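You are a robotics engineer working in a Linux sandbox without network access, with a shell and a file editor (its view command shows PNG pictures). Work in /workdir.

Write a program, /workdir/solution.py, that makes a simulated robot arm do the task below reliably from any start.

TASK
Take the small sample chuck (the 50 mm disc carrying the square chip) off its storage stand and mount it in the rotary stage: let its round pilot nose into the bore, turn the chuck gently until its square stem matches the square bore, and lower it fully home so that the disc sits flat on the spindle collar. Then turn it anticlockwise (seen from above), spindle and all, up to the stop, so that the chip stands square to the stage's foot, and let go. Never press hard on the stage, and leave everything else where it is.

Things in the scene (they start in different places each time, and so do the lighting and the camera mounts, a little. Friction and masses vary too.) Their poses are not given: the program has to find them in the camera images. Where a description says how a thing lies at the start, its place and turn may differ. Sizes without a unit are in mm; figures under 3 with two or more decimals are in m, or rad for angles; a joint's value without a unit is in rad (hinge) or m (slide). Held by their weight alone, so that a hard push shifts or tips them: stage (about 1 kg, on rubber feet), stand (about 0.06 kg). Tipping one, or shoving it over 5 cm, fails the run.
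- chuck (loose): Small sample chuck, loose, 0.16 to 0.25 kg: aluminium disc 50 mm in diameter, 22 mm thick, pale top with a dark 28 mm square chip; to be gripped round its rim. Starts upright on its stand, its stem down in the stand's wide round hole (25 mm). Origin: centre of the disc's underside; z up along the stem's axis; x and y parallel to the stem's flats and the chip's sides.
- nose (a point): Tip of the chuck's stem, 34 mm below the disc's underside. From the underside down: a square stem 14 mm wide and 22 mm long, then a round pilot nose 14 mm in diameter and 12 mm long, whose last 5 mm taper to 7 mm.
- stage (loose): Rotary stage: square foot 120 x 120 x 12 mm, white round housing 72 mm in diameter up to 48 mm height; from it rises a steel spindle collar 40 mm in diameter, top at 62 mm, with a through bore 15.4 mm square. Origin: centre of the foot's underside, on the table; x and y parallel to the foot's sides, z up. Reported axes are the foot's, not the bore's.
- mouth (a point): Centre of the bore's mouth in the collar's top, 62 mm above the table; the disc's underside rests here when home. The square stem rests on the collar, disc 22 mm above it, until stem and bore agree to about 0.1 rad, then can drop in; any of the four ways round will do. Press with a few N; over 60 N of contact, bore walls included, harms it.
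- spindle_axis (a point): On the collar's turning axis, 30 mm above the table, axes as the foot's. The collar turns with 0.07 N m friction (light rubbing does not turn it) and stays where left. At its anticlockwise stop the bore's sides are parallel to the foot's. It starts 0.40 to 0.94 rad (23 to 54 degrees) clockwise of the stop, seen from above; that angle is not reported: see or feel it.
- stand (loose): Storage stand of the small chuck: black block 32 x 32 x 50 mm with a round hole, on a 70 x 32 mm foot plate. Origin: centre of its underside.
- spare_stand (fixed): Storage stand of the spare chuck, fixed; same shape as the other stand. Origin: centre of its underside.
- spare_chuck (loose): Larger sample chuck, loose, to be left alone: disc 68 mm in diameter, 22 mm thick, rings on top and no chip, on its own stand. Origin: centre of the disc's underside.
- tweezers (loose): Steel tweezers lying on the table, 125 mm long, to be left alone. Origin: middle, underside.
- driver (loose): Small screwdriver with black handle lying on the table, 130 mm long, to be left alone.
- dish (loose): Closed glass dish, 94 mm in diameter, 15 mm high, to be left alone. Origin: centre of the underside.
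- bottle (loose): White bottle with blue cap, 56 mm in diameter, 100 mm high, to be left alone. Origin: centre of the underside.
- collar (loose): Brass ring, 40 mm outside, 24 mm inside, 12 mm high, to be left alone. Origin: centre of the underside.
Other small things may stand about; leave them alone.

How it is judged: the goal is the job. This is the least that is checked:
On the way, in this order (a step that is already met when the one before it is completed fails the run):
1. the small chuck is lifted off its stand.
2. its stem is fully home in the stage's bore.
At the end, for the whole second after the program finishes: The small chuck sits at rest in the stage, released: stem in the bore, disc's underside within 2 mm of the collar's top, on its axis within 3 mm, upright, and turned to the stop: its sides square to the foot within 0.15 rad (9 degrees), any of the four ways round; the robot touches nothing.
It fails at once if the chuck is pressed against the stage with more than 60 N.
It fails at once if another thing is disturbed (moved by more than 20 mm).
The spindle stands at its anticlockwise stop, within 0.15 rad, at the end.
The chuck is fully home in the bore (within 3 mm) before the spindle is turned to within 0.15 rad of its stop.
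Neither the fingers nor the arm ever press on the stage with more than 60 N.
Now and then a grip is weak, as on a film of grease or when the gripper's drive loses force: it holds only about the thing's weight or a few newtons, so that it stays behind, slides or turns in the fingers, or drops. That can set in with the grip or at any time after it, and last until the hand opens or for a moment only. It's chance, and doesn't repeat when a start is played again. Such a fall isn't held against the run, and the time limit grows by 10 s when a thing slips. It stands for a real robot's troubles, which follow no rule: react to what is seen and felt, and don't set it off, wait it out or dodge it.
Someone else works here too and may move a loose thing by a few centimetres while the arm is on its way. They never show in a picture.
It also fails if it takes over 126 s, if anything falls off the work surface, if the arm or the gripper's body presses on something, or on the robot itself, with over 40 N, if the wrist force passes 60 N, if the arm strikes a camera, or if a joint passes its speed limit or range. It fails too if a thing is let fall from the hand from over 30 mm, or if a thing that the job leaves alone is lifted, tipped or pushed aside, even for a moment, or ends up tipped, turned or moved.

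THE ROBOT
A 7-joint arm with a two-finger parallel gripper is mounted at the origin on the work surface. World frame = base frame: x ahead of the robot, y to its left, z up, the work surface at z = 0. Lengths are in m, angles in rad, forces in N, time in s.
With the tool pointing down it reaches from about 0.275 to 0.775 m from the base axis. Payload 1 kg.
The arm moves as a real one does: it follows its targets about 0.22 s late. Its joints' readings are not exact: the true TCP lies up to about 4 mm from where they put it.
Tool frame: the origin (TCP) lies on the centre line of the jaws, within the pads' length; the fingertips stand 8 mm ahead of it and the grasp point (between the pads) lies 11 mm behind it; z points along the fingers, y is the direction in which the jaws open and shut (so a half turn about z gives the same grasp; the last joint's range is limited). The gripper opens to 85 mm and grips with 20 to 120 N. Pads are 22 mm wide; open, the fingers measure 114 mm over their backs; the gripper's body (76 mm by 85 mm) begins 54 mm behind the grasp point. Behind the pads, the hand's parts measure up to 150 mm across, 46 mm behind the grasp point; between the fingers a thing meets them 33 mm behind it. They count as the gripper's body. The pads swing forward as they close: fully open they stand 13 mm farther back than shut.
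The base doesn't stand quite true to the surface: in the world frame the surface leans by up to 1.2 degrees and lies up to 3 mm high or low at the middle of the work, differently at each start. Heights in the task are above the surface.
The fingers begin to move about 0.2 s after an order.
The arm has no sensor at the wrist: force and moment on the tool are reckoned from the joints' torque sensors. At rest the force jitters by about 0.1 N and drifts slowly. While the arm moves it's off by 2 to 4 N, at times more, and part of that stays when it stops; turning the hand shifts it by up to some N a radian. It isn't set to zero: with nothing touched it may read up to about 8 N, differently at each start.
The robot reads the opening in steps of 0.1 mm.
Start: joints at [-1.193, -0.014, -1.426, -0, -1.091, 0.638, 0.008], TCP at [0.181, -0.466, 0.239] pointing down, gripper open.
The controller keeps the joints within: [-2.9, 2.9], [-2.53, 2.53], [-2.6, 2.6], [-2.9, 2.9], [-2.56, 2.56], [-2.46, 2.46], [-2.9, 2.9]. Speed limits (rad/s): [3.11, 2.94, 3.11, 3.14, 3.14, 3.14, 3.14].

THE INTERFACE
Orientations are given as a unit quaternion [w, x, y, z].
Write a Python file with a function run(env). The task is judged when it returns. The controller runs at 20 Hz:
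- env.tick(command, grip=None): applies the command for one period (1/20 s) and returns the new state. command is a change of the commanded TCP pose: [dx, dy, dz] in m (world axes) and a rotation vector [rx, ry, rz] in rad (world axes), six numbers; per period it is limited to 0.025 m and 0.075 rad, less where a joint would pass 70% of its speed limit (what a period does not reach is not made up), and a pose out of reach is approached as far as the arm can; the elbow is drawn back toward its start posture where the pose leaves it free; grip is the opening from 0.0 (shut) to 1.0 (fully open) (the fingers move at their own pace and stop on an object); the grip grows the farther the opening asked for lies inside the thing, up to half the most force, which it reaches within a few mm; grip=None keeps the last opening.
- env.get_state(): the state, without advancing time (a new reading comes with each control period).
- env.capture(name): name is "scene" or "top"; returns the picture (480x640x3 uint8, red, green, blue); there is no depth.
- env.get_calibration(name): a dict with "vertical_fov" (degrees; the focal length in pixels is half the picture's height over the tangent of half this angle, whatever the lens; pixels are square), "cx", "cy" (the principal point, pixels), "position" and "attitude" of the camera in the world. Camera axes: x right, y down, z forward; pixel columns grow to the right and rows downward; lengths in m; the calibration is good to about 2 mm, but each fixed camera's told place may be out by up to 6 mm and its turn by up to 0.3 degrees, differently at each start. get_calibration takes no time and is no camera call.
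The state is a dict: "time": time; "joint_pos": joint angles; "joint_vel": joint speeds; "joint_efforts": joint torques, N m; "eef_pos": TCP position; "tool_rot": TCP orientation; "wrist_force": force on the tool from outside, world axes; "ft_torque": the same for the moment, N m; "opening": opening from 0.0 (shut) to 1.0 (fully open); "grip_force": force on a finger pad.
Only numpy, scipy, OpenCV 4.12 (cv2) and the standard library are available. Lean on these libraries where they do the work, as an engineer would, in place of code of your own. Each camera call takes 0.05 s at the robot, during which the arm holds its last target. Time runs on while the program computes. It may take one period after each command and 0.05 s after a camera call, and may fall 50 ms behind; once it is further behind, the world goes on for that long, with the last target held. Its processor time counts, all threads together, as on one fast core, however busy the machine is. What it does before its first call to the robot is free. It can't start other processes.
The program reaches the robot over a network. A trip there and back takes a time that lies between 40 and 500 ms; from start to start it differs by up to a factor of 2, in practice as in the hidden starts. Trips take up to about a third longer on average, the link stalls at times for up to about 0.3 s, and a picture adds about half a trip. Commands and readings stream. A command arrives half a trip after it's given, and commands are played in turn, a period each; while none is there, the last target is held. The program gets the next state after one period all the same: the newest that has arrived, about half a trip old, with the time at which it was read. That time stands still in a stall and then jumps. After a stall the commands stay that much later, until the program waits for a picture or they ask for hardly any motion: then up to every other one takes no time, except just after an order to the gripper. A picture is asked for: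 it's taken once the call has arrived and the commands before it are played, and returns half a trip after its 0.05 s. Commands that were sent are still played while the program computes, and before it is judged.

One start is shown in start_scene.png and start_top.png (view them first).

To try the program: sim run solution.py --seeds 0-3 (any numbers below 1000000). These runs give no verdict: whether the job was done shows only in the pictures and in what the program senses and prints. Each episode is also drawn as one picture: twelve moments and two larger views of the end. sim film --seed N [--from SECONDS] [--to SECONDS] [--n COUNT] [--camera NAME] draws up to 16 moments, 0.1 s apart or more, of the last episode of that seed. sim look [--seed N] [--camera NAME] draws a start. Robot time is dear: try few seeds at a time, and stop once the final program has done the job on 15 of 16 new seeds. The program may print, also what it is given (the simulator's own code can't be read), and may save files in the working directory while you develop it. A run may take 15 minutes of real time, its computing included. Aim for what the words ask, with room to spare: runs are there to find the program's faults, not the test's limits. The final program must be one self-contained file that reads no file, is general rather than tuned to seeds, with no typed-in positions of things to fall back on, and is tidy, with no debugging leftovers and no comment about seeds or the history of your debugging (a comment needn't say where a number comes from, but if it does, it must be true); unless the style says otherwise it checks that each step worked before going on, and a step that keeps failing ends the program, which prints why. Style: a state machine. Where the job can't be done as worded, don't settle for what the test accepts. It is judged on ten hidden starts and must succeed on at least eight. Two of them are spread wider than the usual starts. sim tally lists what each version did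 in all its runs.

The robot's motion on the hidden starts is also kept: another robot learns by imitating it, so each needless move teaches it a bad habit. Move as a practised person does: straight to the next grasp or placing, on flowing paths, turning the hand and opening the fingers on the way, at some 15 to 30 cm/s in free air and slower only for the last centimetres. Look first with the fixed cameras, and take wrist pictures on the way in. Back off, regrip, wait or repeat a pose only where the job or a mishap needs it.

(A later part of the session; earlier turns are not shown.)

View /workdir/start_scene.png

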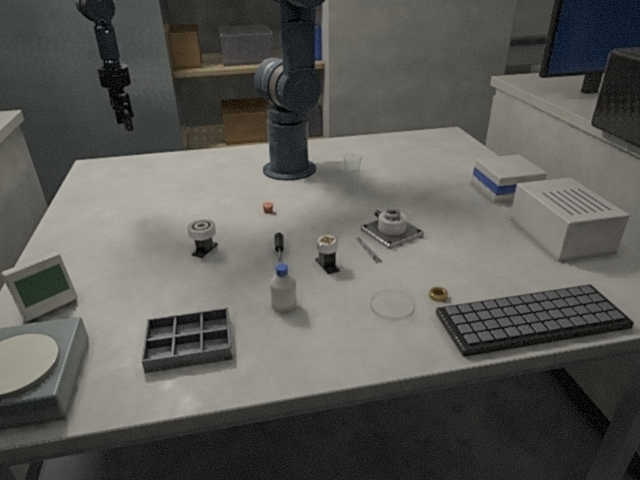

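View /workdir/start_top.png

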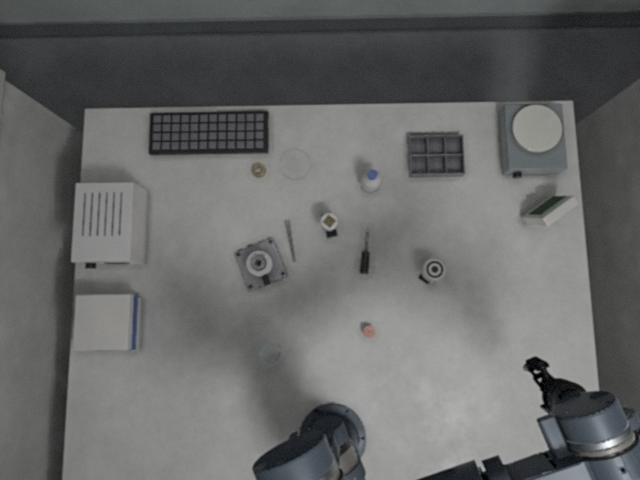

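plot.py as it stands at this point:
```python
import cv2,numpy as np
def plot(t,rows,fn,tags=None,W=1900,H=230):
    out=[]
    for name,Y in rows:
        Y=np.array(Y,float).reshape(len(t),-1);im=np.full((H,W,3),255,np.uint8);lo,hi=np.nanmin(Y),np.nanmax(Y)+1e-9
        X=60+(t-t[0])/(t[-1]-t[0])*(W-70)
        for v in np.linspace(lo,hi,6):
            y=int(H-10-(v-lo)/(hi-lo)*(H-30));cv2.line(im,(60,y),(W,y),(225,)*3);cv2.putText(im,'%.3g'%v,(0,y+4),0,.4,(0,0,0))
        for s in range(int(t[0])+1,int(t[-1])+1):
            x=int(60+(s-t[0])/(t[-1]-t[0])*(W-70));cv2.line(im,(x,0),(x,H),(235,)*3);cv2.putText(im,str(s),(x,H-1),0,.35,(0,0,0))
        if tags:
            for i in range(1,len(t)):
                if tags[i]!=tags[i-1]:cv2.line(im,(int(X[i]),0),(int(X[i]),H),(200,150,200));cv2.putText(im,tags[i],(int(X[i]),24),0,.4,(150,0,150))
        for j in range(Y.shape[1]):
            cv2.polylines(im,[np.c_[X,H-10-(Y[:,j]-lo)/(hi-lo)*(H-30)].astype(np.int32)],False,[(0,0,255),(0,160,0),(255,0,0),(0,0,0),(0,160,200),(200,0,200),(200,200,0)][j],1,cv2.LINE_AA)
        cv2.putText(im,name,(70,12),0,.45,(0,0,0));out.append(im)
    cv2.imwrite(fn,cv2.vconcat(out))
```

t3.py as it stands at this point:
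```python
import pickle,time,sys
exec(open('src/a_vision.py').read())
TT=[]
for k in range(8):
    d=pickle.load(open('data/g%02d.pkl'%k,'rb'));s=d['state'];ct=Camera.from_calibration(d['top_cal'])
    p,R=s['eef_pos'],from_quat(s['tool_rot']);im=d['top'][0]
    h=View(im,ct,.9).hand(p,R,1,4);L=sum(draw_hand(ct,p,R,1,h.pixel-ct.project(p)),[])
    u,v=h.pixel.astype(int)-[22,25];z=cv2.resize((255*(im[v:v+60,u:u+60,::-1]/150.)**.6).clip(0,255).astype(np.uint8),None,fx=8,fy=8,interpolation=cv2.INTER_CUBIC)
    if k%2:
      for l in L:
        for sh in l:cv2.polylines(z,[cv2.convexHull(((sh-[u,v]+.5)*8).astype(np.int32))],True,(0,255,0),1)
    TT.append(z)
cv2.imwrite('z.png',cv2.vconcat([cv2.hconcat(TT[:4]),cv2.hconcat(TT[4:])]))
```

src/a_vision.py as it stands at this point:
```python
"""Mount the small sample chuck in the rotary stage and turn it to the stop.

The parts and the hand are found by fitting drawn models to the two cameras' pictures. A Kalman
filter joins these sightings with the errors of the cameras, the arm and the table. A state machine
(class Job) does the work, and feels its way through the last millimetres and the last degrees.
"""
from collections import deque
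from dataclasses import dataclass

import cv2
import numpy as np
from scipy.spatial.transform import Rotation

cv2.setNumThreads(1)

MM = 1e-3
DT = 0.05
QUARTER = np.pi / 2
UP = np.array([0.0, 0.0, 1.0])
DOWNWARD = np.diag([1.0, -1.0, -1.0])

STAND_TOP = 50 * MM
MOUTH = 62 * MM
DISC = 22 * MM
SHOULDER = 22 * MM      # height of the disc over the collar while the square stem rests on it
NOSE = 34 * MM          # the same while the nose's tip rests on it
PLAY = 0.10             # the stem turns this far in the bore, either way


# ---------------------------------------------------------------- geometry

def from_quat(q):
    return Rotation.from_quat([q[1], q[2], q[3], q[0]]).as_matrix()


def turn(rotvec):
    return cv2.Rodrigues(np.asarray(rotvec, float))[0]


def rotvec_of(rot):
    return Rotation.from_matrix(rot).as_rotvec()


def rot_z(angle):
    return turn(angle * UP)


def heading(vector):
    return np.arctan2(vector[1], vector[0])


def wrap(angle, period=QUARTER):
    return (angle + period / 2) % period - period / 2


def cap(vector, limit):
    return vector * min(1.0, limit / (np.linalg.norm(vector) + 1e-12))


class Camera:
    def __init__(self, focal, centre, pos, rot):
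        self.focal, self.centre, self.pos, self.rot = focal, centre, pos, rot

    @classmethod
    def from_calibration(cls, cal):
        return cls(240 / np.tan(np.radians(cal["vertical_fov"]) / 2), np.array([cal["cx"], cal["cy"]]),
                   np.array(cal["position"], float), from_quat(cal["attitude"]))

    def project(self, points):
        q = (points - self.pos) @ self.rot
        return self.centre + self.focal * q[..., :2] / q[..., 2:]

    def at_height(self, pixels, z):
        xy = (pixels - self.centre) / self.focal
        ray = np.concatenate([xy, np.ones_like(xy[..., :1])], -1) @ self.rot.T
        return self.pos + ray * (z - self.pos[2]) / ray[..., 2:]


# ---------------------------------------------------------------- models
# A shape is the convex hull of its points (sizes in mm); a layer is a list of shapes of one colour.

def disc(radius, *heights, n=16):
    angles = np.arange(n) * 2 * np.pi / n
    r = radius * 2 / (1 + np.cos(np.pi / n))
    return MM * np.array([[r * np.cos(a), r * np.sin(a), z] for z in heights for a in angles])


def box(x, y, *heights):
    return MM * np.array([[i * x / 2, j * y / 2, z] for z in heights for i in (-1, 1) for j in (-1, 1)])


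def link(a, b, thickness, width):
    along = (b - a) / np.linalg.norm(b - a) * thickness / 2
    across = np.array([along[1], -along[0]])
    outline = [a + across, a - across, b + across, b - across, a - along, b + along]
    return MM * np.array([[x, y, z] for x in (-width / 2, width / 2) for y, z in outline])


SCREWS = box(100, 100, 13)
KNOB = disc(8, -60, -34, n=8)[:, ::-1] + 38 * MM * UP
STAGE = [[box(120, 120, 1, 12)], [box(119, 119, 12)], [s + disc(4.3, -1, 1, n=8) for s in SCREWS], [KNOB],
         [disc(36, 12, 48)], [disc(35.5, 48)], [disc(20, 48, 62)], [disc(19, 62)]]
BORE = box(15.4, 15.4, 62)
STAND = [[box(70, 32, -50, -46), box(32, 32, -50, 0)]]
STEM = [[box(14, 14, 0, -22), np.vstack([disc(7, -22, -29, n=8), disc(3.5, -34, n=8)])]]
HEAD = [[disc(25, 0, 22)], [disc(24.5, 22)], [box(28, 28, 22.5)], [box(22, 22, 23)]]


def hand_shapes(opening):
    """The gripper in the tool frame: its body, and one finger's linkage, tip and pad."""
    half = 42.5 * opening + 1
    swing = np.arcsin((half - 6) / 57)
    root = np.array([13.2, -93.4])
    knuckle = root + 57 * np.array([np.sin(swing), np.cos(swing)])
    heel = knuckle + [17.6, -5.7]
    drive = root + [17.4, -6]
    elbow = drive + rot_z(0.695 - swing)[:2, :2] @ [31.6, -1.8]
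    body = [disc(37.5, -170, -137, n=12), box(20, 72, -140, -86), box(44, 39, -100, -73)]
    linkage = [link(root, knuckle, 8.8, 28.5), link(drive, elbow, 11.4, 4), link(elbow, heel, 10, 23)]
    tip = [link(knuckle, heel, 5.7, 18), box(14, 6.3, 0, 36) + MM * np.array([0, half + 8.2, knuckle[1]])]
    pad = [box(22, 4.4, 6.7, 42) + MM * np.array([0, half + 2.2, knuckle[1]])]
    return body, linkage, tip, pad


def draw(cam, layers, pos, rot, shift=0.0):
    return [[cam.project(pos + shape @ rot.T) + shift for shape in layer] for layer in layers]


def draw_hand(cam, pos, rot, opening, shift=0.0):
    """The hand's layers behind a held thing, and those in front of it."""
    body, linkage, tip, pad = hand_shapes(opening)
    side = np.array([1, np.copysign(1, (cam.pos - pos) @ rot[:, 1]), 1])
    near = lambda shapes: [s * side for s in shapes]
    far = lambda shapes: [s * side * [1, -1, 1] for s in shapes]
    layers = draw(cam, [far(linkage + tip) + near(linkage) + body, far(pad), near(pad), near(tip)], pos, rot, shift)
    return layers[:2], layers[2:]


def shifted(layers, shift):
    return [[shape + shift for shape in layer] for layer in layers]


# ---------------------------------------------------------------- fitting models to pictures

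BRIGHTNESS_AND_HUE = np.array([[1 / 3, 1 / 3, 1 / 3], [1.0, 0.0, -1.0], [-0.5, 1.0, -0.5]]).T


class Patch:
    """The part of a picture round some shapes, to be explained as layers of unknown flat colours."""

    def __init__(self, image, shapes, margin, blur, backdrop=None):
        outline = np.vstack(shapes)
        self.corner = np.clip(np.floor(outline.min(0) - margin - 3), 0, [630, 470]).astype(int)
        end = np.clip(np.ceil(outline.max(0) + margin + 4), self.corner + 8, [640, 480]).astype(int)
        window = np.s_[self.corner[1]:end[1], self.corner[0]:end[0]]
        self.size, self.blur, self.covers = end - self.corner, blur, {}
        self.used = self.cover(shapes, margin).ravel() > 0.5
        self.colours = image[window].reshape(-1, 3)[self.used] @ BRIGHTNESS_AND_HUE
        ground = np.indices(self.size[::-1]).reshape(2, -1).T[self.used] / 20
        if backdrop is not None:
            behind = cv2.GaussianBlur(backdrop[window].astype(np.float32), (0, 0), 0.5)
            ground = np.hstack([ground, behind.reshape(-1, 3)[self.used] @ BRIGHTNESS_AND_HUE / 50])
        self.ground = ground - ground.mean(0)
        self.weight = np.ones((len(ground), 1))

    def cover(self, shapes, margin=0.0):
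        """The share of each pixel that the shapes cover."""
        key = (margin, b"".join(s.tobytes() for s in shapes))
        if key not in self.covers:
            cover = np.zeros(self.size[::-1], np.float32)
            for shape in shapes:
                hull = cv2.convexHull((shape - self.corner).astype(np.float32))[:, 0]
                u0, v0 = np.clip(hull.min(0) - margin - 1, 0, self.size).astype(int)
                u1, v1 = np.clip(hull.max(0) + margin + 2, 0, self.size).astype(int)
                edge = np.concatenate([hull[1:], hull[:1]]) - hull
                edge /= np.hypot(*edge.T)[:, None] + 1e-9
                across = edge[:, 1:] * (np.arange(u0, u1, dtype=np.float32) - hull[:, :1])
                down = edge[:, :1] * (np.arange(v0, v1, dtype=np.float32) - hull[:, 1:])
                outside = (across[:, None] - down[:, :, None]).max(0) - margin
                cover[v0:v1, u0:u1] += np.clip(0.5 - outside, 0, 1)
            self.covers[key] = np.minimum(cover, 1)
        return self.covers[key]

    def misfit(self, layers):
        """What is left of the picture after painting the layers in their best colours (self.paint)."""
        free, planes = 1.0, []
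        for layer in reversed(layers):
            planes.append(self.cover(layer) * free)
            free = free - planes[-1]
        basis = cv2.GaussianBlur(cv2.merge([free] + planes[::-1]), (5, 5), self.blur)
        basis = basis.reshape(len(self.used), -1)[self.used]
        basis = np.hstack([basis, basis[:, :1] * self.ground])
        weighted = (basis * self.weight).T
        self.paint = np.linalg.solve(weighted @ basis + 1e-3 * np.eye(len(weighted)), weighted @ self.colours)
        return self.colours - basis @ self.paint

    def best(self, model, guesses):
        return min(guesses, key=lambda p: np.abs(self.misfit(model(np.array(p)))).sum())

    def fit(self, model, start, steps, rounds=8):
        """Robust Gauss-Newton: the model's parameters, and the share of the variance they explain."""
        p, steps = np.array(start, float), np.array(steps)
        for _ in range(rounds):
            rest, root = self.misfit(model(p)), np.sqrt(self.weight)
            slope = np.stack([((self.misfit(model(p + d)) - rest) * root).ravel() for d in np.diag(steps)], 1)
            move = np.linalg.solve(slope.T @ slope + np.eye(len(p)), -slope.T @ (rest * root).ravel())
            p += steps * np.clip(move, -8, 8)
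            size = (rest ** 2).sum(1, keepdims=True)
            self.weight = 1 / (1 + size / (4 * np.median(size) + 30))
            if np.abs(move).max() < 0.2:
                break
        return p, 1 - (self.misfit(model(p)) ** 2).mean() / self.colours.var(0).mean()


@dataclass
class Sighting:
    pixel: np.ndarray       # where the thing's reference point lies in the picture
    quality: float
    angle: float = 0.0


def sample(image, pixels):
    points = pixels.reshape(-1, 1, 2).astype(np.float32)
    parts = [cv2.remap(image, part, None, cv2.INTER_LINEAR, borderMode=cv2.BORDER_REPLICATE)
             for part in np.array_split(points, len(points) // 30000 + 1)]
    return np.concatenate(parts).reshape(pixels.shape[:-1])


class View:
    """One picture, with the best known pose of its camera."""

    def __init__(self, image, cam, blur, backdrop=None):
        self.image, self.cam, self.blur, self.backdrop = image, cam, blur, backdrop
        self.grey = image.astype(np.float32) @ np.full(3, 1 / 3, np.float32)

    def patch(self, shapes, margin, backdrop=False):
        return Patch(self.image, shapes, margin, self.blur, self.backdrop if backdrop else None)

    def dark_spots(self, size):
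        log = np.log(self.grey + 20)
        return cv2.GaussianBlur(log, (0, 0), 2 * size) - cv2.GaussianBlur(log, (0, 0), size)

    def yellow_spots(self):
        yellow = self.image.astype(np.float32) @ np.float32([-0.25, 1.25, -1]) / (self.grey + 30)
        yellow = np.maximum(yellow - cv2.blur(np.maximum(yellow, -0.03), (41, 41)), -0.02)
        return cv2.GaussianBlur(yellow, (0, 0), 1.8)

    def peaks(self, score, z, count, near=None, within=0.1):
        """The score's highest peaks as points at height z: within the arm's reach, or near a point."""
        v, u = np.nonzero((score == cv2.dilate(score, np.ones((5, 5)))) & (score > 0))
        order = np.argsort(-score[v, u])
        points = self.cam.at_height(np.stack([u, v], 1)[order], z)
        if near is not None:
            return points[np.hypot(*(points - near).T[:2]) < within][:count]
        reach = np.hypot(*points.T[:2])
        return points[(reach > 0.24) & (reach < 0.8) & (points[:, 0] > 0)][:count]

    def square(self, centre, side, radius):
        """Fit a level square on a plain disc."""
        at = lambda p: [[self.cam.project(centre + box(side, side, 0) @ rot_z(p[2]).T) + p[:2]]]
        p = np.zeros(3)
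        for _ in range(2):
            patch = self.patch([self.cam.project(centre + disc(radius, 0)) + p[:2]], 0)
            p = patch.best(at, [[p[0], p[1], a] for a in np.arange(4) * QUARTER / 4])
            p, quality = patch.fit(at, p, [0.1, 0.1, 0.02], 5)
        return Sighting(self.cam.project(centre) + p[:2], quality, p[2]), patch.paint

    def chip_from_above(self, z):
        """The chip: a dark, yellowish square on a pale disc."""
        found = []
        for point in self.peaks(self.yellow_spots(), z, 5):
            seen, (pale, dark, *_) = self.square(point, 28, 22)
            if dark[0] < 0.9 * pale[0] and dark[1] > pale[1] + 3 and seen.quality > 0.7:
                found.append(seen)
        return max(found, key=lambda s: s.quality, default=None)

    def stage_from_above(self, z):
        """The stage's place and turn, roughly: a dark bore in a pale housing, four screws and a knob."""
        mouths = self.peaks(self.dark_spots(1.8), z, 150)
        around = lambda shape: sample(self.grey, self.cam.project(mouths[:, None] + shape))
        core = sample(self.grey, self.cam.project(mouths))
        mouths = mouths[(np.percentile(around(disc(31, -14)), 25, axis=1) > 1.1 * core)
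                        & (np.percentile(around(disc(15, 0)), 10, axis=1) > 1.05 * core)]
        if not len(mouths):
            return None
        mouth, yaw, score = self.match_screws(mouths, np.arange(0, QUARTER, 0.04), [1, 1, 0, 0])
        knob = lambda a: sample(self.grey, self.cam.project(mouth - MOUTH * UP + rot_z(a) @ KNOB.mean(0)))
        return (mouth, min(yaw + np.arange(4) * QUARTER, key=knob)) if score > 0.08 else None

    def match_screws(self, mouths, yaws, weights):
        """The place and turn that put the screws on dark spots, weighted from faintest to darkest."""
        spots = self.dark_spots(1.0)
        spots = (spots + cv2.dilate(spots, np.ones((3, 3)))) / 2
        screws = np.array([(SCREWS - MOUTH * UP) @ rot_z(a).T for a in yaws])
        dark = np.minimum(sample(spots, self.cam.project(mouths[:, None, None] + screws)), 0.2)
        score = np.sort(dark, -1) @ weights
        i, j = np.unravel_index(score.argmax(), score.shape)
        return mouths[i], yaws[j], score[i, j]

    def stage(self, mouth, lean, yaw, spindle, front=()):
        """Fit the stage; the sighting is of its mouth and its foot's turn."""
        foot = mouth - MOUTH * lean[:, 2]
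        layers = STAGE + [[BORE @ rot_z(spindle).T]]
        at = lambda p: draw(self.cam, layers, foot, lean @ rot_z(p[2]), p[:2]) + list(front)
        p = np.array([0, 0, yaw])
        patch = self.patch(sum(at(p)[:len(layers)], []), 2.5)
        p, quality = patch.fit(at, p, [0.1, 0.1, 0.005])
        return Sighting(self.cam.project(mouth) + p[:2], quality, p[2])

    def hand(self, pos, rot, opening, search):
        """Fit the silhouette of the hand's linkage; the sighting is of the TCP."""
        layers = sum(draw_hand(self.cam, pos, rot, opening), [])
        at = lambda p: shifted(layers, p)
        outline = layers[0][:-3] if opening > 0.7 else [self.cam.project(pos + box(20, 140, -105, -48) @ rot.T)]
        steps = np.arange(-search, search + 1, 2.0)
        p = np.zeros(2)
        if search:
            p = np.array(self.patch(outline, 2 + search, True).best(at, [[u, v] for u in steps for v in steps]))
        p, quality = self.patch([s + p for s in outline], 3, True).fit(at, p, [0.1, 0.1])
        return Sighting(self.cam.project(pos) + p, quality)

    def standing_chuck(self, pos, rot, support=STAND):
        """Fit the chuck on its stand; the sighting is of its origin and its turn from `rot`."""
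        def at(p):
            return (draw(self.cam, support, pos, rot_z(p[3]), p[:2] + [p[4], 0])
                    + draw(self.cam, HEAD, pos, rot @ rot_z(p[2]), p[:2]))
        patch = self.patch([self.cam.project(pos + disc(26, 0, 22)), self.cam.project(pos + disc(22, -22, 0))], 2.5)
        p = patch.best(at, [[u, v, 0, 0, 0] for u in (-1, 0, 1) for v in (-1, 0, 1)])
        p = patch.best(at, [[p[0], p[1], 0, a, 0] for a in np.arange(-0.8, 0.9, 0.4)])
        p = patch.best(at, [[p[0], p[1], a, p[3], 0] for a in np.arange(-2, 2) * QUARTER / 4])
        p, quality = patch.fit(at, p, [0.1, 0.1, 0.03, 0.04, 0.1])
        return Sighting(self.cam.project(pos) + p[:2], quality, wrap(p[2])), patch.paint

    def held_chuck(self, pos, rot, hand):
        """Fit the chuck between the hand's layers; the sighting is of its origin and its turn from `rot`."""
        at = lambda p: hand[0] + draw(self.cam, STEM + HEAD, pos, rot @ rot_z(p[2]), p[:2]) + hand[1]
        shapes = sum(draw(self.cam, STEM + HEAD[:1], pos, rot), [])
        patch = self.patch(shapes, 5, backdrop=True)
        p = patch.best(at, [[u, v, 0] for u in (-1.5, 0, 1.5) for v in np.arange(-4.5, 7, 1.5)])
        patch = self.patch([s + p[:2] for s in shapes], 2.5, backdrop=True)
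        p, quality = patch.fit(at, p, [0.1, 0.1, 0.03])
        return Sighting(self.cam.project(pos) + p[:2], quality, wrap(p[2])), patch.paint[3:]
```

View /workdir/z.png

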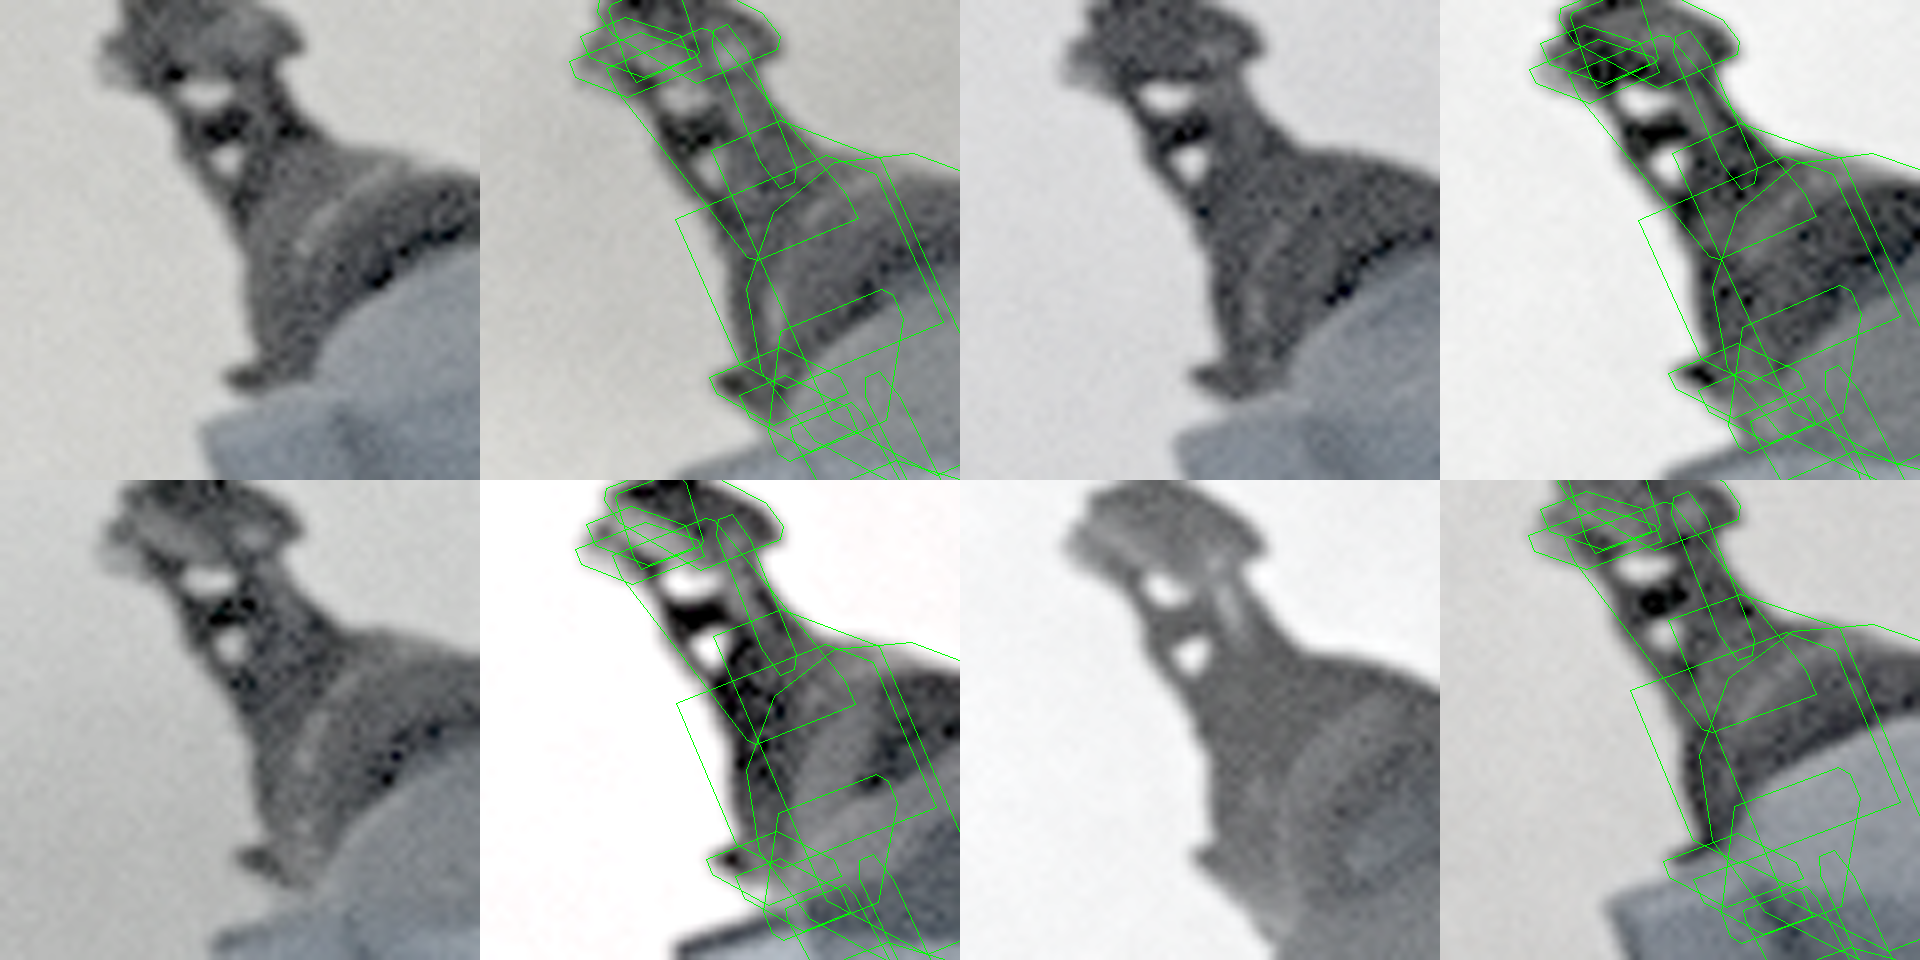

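```bash
cd /workdir; python3 - <<'E'
s=open('src/a_vision.py').read()
a=s.index("    def hand(self");b=s.index("        steps = np.arange(-search")
s=s[:a]+'''    def hand(self, pos, rot, opening, part, search):
        """Fit the hand's silhouette round `part` of it; the sighting is of the TCP."""
        layers = sum(draw_hand(self.cam, pos, rot, opening), [])
        at = lambda p: shifted(layers, p)
        outline = [self.cam.project(pos + part @ rot.T)]
'''+s[b:]
s=s.replace('''

def hand_shapes''','''LINKAGE = box(20, 140, -105, -48)


def hand_shapes''').replace("box(22, 22, 23)]]\nLINK","box(22, 22, 23)]]\nLINK")
open('src/a_vision.py','w').write(s)
E
cat > src/c_arm.py <<'E'


# ---------------------------------------------------------------- moving the arm

@dataclass
class Leg:
    """A straight piece of a path; it sets off `overlap` seconds before the one before it ends."""
    shift: np.ndarray
    speed: float
    overlap: float = 0.0
    least: float = 0.4

    def __post_init__(self):
        length = np.linalg.norm(self.shift)
        self.ramp = np.clip(np.sqrt(length / 0.6), self.least / 2, 0.5)
        self.time = max(length / self.speed + self.ramp, 2 * self.ramp, self.least)


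def progress(t, time, ramp):
    """The share of a move done at time t: smooth ramps with a steady speed between them."""
    def run_up(x):
        inside = np.clip(x, 0, ramp)
        return inside / 2 - ramp / (2 * np.pi) * np.sin(np.pi * inside / ramp) + max(x - ramp, 0)
    return (run_up(t) - run_up(t - time + ramp)) / (time - ramp)


class Arm:
    """Keeps the commanded pose, in the frame of the arm's own readings."""

    def __init__(self, env):
        self.env = env
        self.recent = deque(maxlen=10)
        self.sync()

    def sync(self):
        """At rest, take the reading for the commanded pose."""
        self.state = self.env.get_state()
        self.pos, self.rot = self.measured()
        self.recent.extend([self.state] * self.recent.maxlen)

    def measured(self):
        return np.array(self.state["eef_pos"]), from_quat(self.state["tool_rot"])

    def mean(self, key, count=3):
        return np.mean([s[key] for s in list(self.recent)[-count:]], 0)

    def step(self, pos, rot, grip=None):
        self.state = self.env.tick(np.concatenate([pos - self.pos, rotvec_of(rot @ self.rot.T)]), grip)
        self.pos, self.rot = pos, rot
        self.recent.append(self.state)

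    def hold(self, ticks, grip=None):
        for _ in range(ticks):
            self.step(self.pos, self.rot, grip)

    def move(self, legs, rot=None, turn_on=0, grip=None, watch=None):
        """Run the legs as one flowing path, turning to `rot` along leg `turn_on`.

        Ends early, with the value of `watch()`, if that is not None.
        """
        pos0, rot0 = self.pos, self.rot
        spin = np.zeros(3) if rot is None else rotvec_of(rot @ rot0.T)
        turning = legs[turn_on]
        turning.time = max(turning.time, np.linalg.norm(spin) / 0.9 + turning.ramp)
        starts = [0.0]
        for before, leg in zip(legs, legs[1:]):
            starts.append(starts[-1] + max(before.time - leg.overlap, 0))
        end = max(t + leg.time for t, leg in zip(starts, legs))
        for t in np.arange(1, np.ceil(end / DT) + 1) * DT:
            done = [progress(t - t0, leg.time, leg.ramp) for t0, leg in zip(starts, legs)]
            self.step(pos0 + sum(leg.shift * d for leg, d in zip(legs, done)), turn(spin * done[turn_on]) @ rot0, grip)
            if watch and (alarm := watch()):
                return alarm
        return None
E
cat > src/d_job.py <<'E'


# ---------------------------------------------------------------- the job

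GRIP = 0.48             # asked opening for a full grip on the disc
AROUND = 0.80           # opening that clears the disc
GRASP_HEIGHT = 5 * MM   # of the TCP over the disc's underside
CHIP = 22.5 * MM
VIEW_ANGLE = -0.6       # hand's turn from facing the scene camera that shows how the chuck sits along the pads


class GiveUp(Exception):
    pass


class Job:
    """The state machine: each state is a method that returns the next one."""

    TRIES = 5

    def __init__(self, env):
        self.env, self.arm = env, Arm(env)
        self.belief = Belief({name: Camera.from_calibration(env.get_calibration(name)) for name in ("top", "scene")})
        self.backdrop = None

    def run(self):
        state, visits = self.survey, {}
        while state:
            name = state.__name__
            visits[name] = visits.get(name, 0) + 1
            if visits[name] > self.TRIES:
                raise GiveUp(f"step '{name}' keeps failing")
            self.say(name)
            state = state()

    def say(self, text):
        print(f"{self.arm.state['time']:6.1f} s  {text}")

    # ---- looking

    def view(self, name):
        image = self.env.capture(name)
        if name == "top":
            return View(image, self.belief.camera(name), 0.9)
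        return View(image, self.belief.camera(name), 0.7, self.backdrop)

    def look(self):
        """A scene picture with the arm at rest; the hand in it ties the camera to the arm."""
        b = self.belief
        self.arm.hold(4)
        view = self.view("scene")
        self.arm.sync()
        pos, rot = self.arm.measured()
        seen = view.hand(b.tcp(pos), rot, self.arm.state["opening"], LINKAGE, 4)
        dbg('hand', seen.pixel - view.cam.project(b.tcp(pos)), seen.quality)
        if seen.quality > 0.6:
            b.see("scene", lambda: b.tcp(pos), seen.pixel, 0.25)
        view.cam = b.camera("scene")
        return view

    def spot_stage(self, view):
        """Find the stage again in a scene picture, and notice if it has been moved."""
        b = self.belief
        grid = np.mgrid[-75:76:3, -70:71:2, 0:1].reshape(3, -1).T * MM @ b.lean().T
        mouth, yaw, score = view.match_screws(b.mouth() + grid, self.foot + np.arange(-6, 7) * 0.05, [0.5, 1, 1, 1])
        seen = view.stage(mouth, b.lean(), yaw, self.spindle)
        miss = seen.pixel - view.cam.project(b.mouth())
        dbg('stage', miss, seen.quality, score, seen.angle - self.foot)
        if score < 0.3 or seen.quality < 0.25:
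            return False
        if self.stage_pixel is not None and np.linalg.norm(seen.pixel - self.stage_pixel) > 0.8:
            self.say("the stage has been moved")
            b.reset("stage", view.cam.at_height(seen.pixel, b.mouth()[2])[:2])
            if abs(seen.angle - self.foot) > 0.025:
                self.foot = seen.angle
        self.stage_pixel = seen.pixel
        b.see("scene", b.mouth, seen.pixel, 0.25)
        return True

    def spot_standing_chuck(self, view):
        """Find the chuck on its stand in a scene picture, and notice if it has been moved."""
        b = self.belief
        rot = b.lean() @ rot_z(self.chip)
        tops = view.peaks(view.yellow_spots(), b.chuck(STAND_TOP + CHIP)[2], 3, near=b.chuck(0), within=0.09)
        for top in tops:
            seen, (_, stand, rim, *_) = view.standing_chuck(top - CHIP * UP, rot)
            dbg('chuck', seen.pixel - view.cam.project(b.chuck(STAND_TOP)), seen.quality, seen.angle, stand[0], rim[0])
            if seen.quality > 0.4 and stand[0] < 0.7 * rim[0]:
                break
        else:
            return False
        if self.chuck_pixel is not None and np.linalg.norm(seen.pixel - self.chuck_pixel) > 0.8:
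            self.say("the chuck has been moved")
            b.reset("chuck", view.cam.at_height(seen.pixel, b.chuck(STAND_TOP)[2])[:2])
            if abs(seen.angle) > 0.12:
                self.chip += seen.angle
        self.chuck_pixel = seen.pixel
        b.see("scene", lambda: b.chuck(STAND_TOP), seen.pixel, 0.2)
        return True

    # ---- poses and feel

    def facing(self, point):
        return heading(self.belief.camera("scene").pos - point)

    def hand_rot(self, yaw):
        return self.belief.lean() @ rot_z(yaw) @ DOWNWARD

    def grasp_rot(self):
        """The grasp from which the stem meets the bore with the hand near VIEW_ANGLE."""
        b = self.belief
        facing = self.facing(b.chuck(0))
        off = wrap(self.facing(b.mouth()) + VIEW_ANGLE - (self.foot + self.spindle - self.chip) - facing)
        return self.hand_rot(facing + off - np.clip(off, -0.15, 0.15))

    def chuck_yaw(self, rot):
        return heading((rot @ self.held_rot)[:, 0])

    def over_bore(self, height):
        """The arm's pose with the held chuck at `height` over the mouth, its stem lined up with the bore."""
        b = self.belief
        hand_yaw = self.facing(b.mouth()) + VIEW_ANGLE
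        yaw = self.chuck_yaw(self.hand_rot(hand_yaw))
        rot = b.lean() @ rot_z(yaw + wrap(self.foot + self.spindle - yaw)) @ self.held_rot.T
        return b.reading(b.mouth() + height * b.lean()[:, 2] - rot @ b["held"]), rot

    def offset(self, pose=None):
        """The held chuck's origin from the mouth, along the table's axes."""
        b = self.belief
        return (b.held(*(pose or self.arm.measured())) - b.mouth()) @ b.lean()

    def tare(self):
        self.zero = self.arm.mean("wrist_force", 5)

    def force(self):
        return self.arm.mean("wrist_force", 2) - self.zero

    def nudge(self, lead, speed, spin=0.0, give=1.5, side=0.0):
        """One period of guarded motion along and about the bore's axis.

        The target never runs more than `lead` below the reading, which bounds the force however late
        the readings come; and the hand gives way to sideways forces over `give`.
        """
        arm, axis = self.arm, self.belief.lean()[:, 2]
        down = np.clip((lead - (arm.measured()[0] - arm.pos) @ axis) / 0.2, -5 * MM, speed)
        force = self.force()
        push = np.hypot(*force[:2])
        sideways = force * [1, 1, 0] / (push + 1e-9) * np.clip((push - give - 0.15 * abs(force[2])) * 0.6 * MM, 0, 1.2 * MM)
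        rot = turn(axis * spin * DT) @ arm.rot
        arm.step(arm.pos + (sideways + side - down * axis) * DT + (arm.rot - rot) @ self.belief["held"], rot)

    def blocked(self):
        old, new = self.arm.recent[-6], self.arm.recent[-1]
        return (self.force()[2] > 3.5 and new["time"] - old["time"] > 0.15
                and old["eef_pos"][2] - new["eef_pos"][2] < 0.2 * MM)

    # ---- states

    def survey(self):
        b, arm = self.belief, self.arm
        top = self.view("top")
        chip, stage = top.chip_from_above(STAND_TOP + CHIP), top.stage_from_above(MOUTH)
        if not (chip and stage):
            return self.survey
        mouth, yaw = stage
        bore, _ = top.square(mouth, 15.4, 15)
        stage = top.stage(top.cam.at_height(bore.pixel, MOUTH), np.eye(3), yaw, bore.angle - yaw)
        self.chip, self.foot = chip.angle, stage.angle
        self.spindle = -0.67 + np.clip(wrap(bore.angle - stage.angle + 0.67), -0.25, 0.25)
        b.reset("stage", top.cam.at_height(stage.pixel, MOUTH)[:2])
        b.reset("chuck", top.cam.at_height(chip.pixel, STAND_TOP + CHIP)[:2])
        b.see("top", b.mouth, (stage.pixel + bore.pixel) / 2, 0.2)
        b.see("top", lambda: b.chuck(STAND_TOP + CHIP), chip.pixel, 0.15)
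        side = np.sign((top.cam.pos - arm.pos) @ arm.rot[:, 1])
        finger = box(22, 22, -100, -10) + side * np.array([0, 57 * MM, 0])
        hand = top.hand(arm.pos, arm.rot, arm.state["opening"], finger, 4)
        dbg('tophand', hand.pixel - top.cam.project(arm.pos), hand.quality, 'spindle', self.spindle, 'foot', self.foot, 'chip', self.chip)
        if hand.quality > 0.5:
            b.see("top", lambda: b.tcp(arm.pos), hand.pixel, 0.5)
        scene = self.view("scene")
        self.backdrop = scene.image
        self.stage_pixel = self.chuck_pixel = None
        self.spot_stage(scene)
        self.spot_standing_chuck(scene)
        return self.approach

    def approach(self):
        b, arm = self.belief, self.arm
        way = b.reading(b.chuck(STAND_TOP + DISC + 28 * MM)) - arm.pos
        arm.move([Leg(way * [1, 1, 0], 0.28), Leg(way * UP, 0.2, overlap=0.85)], self.grasp_rot(), grip=1.0)
        if not self.spot_standing_chuck(self.look()):
            raise GiveUp("the chuck is not where it was")
        return self.grasp

    def grasp(self):
        b, arm = self.belief, self.arm
        way = b.reading(b.chuck(STAND_TOP + GRASP_HEIGHT)) - arm.pos
        across = Leg(way * [1, 1, 0], 0.15, least=0.3)
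        arm.move([across, Leg(way * UP, 0.09, overlap=0.4)], self.grasp_rot())
        for opening in np.linspace(AROUND, GRIP, 7):
            arm.hold(1, opening)
        for _ in range(30):
            arm.hold(1)
            if arm.state["grip_force"] > 30:
                break
        else:
            raise GiveUp("no grip")
        pos, rot = arm.measured()
        b.reset("held", 0)
        b.observe(lambda: ((b.held(pos, rot) - b.chuck(STAND_TOP)) @ rot)[::2], 0, 0.4 * MM)
        b.observe(lambda: b["held"][1], 0, 0.3 * MM)
        self.held_rot = rot.T @ b.lean() @ rot_z(self.chip)
        dbg('held', b['held'] * 1e3, 'table', b['table'] * [1e3, 57, 57])
        return self.carry

    def carry(self):
        arm = self.arm
        pos, rot = self.over_bore(NOSE + 25 * MM)
        rise = (max(pos[2], arm.pos[2]) + 35 * MM - arm.pos[2]) * self.belief.lean()[:, 2]
        way = pos - arm.pos - rise
        arm.move([Leg(rise, 0.2), Leg(way * [1, 1, 0], 0.28, overlap=0.42), Leg(way * UP, 0.15, overlap=0.45)], rot, turn_on=1)
        return self.aim

    def aim(self):
        b, arm = self.belief, self.arm
        view = self.look()
        pos, rot = arm.measured()
        hand = draw_hand(view.cam, b.tcp(pos), rot, arm.state["opening"])
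        seen, paint = view.held_chuck(b.held(pos, rot), rot @ self.held_rot, hand)
        dbg('heldseen', seen.pixel - view.cam.project(b.held(pos, rot)), seen.quality, seen.angle, paint[:6, :2].ravel())
        b.see("scene", lambda: b.held(pos, rot), seen.pixel, 0.25)
        if not self.spot_stage(view):
            raise GiveUp("the stage is not where it was")
        dbg('held', b['held'] * 1e3, 'table', b['table'] * [1e3, 57, 57])
        return self.enter

    def enter(self):
        arm = self.arm
        pos, rot = self.over_bore(NOSE + 5 * MM)
        way = pos - arm.pos
        self.tare()
        arm.move([Leg(way * [1, 1, 0], 0.1, least=0.3), Leg(way * UP, 0.05, overlap=0.3)], rot)
        for _ in range(300):
            height = self.offset()[2]
            if height > NOSE + 3 * MM:
                self.tare()
            if height < SHOULDER - 4 * MM:
                return self.seat
            if self.blocked():
                dbg('blocked', self.offset() * 1e3, self.force())
                if height < SHOULDER + 4 * MM:
                    return self.match
                if height > NOSE - 2 * MM and np.hypot(*self.force()[:2]) < 0.3 * self.force()[2]:
                    raise GiveUp('missed')
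            self.nudge(1.5 * MM if self.force()[2] > 3 else 3 * MM, 7 * MM)
        raise GiveUp('stuck')

    def match(self):
        start, level = self.chuck_yaw(self.arm.rot), self.offset()[2]
        for target in (0.15, -0.15, 0.3, -0.3):
            while abs(rest := wrap(start + target - self.chuck_yaw(self.arm.rot), 2 * np.pi)) > 0.005:
                self.nudge(1.2 * MM, 4 * MM, spin=np.sign(rest) * 0.12)
                if self.offset()[2] < level - 0.8 * MM:
                    dbg('matched', self.chuck_yaw(self.arm.measured()[1]) - start)
                    return self.seat
        raise GiveUp('no match')

    def seat(self):
        b = self.belief
        pose = self.arm.measured()
        dbg('inbore', self.offset() * 1e3)
        b.observe(lambda: self.offset(pose)[:2], 0, 0.7 * MM)
        dbg('inbore', self.offset() * 1e3)
        for _ in range(200):
            height = self.offset()[2]
            if self.blocked():
                dbg('blocked', self.offset() * 1e3, self.force())
                if height < 4 * MM:
                    return self.turn_to_stop
            lead = np.clip(height - 1 * MM, 2 * MM, 5 * MM)
            self.nudge(1.5 * MM if self.force()[2] > 5 else lead, 15 * MM)
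        raise GiveUp('not home')

    def turn_to_stop(self):
        arm = self.arm
        stop = self.chuck_yaw(arm.rot) + wrap(self.foot + PLAY - self.chuck_yaw(arm.rot) - 0.77) + 0.77
        speed, torques = 0.0, []
        while (rest := wrap(stop - self.chuck_yaw(arm.rot), 2 * np.pi)) > -0.15:
            speed = min(speed + 1.0 * DT, 0.5, max(0.03, 2 * (rest - 0.05)))
            self.nudge(0.3 * MM, 2 * MM, spin=speed, give=4.0)
            torques.append(arm.mean("ft_torque", 2)[2])
            if rest < 0.06 and np.median(torques[-20:]) - torques[-1] > 0.1:
                dbg('stop', wrap(self.chuck_yaw(arm.measured()[1]) - self.foot), rest)
                break
        back = self.chuck_yaw(arm.measured()[1]) - PLAY
        while wrap(self.chuck_yaw(arm.rot) - back, 2 * np.pi) > 0:
            self.nudge(0.3 * MM, 2 * MM, spin=-0.25, give=4.0)
        return self.release

    def release(self):
        arm = self.arm
        arm.hold(3)
        arm.hold(7, 1.0)
        arm.move([Leg(60 * MM * UP, 0.15)])
        view = self.look()
        self.spot_stage(view)
        return None


def run(env):
    try:
        Job(env).run()
    except GiveUp as reason:
        print(f"Giving up: {reason}.")
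E
cat > src/z_dev.py <<'E'


import pickle,os,traceback,time as _time
np.set_printoptions(precision=2,suppress=True,linewidth=200)
_REC=dict(log=[],pics=[],tag='',text=[])
def dbg(*a):
    t='          '+' '.join('%.3f'%x if isinstance(x,float) else str(x) for x in a);print(t);_REC['text'].append(t)
_say=Job.say
def say(self,text):
    _REC['tag']=text[:10];_REC['job']=self;_REC['text'].append(text);_say(self,text)
Job.say=say
class _Env:
    def __init__(s,e):s.e=e
    def __getattr__(s,n):return getattr(s.e,n)
    def tick(s,c,g=None):
        st=s.e.tick(c,g);j=_REC['job'];_REC['log'].append(dict(st,cp=j.arm.pos,cR=j.arm.rot,tag=_REC['tag'],grip=g));return st
    def capture(s,n):
        im=s.e.capture(n);_REC['pics'].append((_REC['tag'],n,im,s.e.get_state(),_REC['job'].belief.x.copy()));return im
_run=run
def run(env):
    cal={n:env.get_calibration(n) for n in('top','scene')}
    try:_run(_Env(env))
    except Exception:traceback.print_exc(file=__import__('sys').stdout)
    j=_REC.pop('job');name='%s_%05d'%(RUN,int(abs(cal['top']['position'][0])*1e7)%100000)
    _REC['attrs']={k:v for k,v in j.__dict__.items() if isinstance(v,(float,np.ndarray)) and k!='backdrop'}
    pickle.dump(dict(_REC,cal=cal,x=j.belief.x),open('/workdir/data/%s.pkl'%name,'wb'));print('saved',name)
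E
cat > go.sh <<'E'
#!/bin/bash
# usage: go.sh name seeds
cd /workdir; (cat src/[a-e]_*.py src/z_dev.py $3; echo "RUN='$1'") > dev.py; sim run dev.py --seeds $2 2>&1 | grep -v 'drawn, picture' | tee data/$1.txt
E
chmod +x go.sh; cat > pl.py <<'E'
import pickle,sys,glob
exec(open('src/a_vision.py').read())
from plot import plot
out=[]
first=sys.argv[1]
for nm in sys.argv[2:]:
  for f in sorted(glob.glob('data/%s*.pkl'%nm)):
    d=pickle.load(open(f,'rb'));L=d['log'];i=[k for k,l in enumerate(L) if l['tag'].startswith(first)]
    if not i:continue
    L=L[i[0]:];g=lambda n:np.array([l[n] for l in L]);t=np.arange(len(L))*.05
    yaw=np.unwrap([heading(from_quat(q)[:,0]) for q in g('tool_rot')]);cy=np.unwrap([heading(R[:,0]) for R in g('cR')])
    P=g('eef_pos');C=g('cp');k=len(L)//2
    plot(t,[(f+' F',g('wrist_force')-g('wrist_force')[0]),('Tz',g('ft_torque')[:,2]),('z mm',np.c_[P[:,2],C[:,2]]*1e3),('xy mm (meas r,g; cmd b,k)',np.clip(np.c_[P[:,:2]-C[k,:2],C[:,:2]-C[k,:2]]*1e3,-5,5)),('yaw',np.c_[yaw,cy]),('grip',np.c_[g('grip_force'),g('opening')*85])],'p.png',list(g('tag')),H=150,W=950 if len(sys.argv)>3 or '_' not in nm else 1900)
    out.append(cv2.imread('p.png'))
if len(out)>1:
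    if len(out)%2:out.append(out[0]*0)
    out=[cv2.hconcat(out[i:i+2]) for i in range(0,len(out),2)]
cv2.imwrite('z.png',cv2.vconcat(out))
E
./go.sh r1 0-1; python3 pl.py enter r1
```

View /workdir/z.png

```text
seed 0: ran (25.97 s, 0.55 s of it while the program computed)
  peaks (forces smoothed over 0.04 s; joint_speed as a share of its limit): {'wrist_N': 55.33, 'joint_speed': 0.24}
  printed:
       0.0 s  survey
              tophand [ 0.   -1.45] 0.875 spindle -0.620 foot 5.786 chip 0.694
              stage [-0.97 -3.35] 0.422 0.669 0.003
              chuck [-0.48 -4.6 ] 0.928 -0.005 59.669 126.823
       0.0 s  approach
              hand [0.29 0.53] 0.928
              chuck [ 0.09 -0.26] 0.924 -0.027 58.226 126.822
       4.8 s  grasp
              held [ 0.05 -0.    4.5 ] table [ 3.1  -0.23  0.9 ]
       6.5 s  carry
       8.7 s  aim
              hand [ 0.38 -0.42] 0.920
              heldseen [ 1.12 -0.57] 0.910 -0.062 [ 96.88   3.6  108.37   5.02 108.51   8.93  74.88  13.17  84.03  25.72  72.01   2.73]
              stage [0.02 0.19] 0.432 0.674 -0.007
              held [-2.97 -0.15  5.78] table [ 1.95 -0.23  1.06]
       9.3 s  enter
      14.0 s  seat
              inbore [-0.56 -0.47 17.69]
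              inbore [-0.21 -0.28 17.85]
              blocked [-0.08 -0.5   3.35] [-6.54 -0.41 20.68]
      15.7 s  turn_to_stop
              stop 0.123 -0.043
      22.1 s  release
              hand [-0.47  1.79] 0.936
              stage [-1.7   0.38] 0.287 0.625 0.024
      24.4 s  the stage has been moved
    saved r1_23813
seed 1: ran (37.99 s, 0.5 s of it while the program computed)
  peaks (forces smoothed over 0.04 s; joint_speed as a share of its limit): {'wrist_N': 23.37, 'joint_speed': 0.29}
  printed:
       0.0 s  survey
              tophand [-3.64  1.75] 0.888 spindle -0.420 foot 0.035 chip 0.012
              stage [-1.35  1.53] 0.716 0.700 0.011
              chuck [-0.82  1.  ] 0.966 0.102 44.887 123.872
       0.0 s  approach
              hand [0.74 0.69] 0.926
              chuck [-0.08 -0.03] 0.964 0.081 47.436 125.510
       6.5 s  grasp
              held [-0.16 -0.    4.78] table [ 0.34 -0.02  0.15]
       8.4 s  carry
      11.9 s  aim
              hand [ 1.39 -0.49] 0.834
              heldseen [ 1.37 -0.83] 0.907 0.226 [66.3   1.25 86.93  1.42 69.24  6.8  35.26 11.3  44.16 18.1  50.5   0.65]
              stage [-0.07 -0.22] 0.784 0.700 0.003
              held [-1.22 -0.06  4.48] table [-0.18 -0.    0.27]
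      13.0 s  enter
              blocked [-0.14 -0.6  32.69] [2.52 4.92 8.13]
              blocked [-0.13 -0.6  32.69] [2.53 4.96 8.11]
              blocked [-0.14 -0.6  32.7 ] [2.57 4.94 8.08]
              blocked [-0.13 -0.6  32.7 ] [2.64 4.93 8.12]
              blocked [-0.14 -0.6  32.69] [2.66 4.91 8.14]
              blocked [-0.05 -0.67 32.68] [2.63 4.85 7.87]
              blocked [ 0.01 -0.71 32.61] [2.7  4.93 7.91]
      21.3 s  seat
              inbore [ 0.73  0.49 17.8 ]
              inbore [ 0.18  0.29 17.52]
              blocked [ 1.63 -1.24  1.78] [ 2.21  3.61 10.43]
      24.3 s  turn_to_stop
      34.1 s  release
              hand [-1.36  2.94] 0.926
              stage [-1.39 -0.36] 0.443 0.700 0.016
      36.3 s  the stage has been moved
    saved r1_65204
2 run
```

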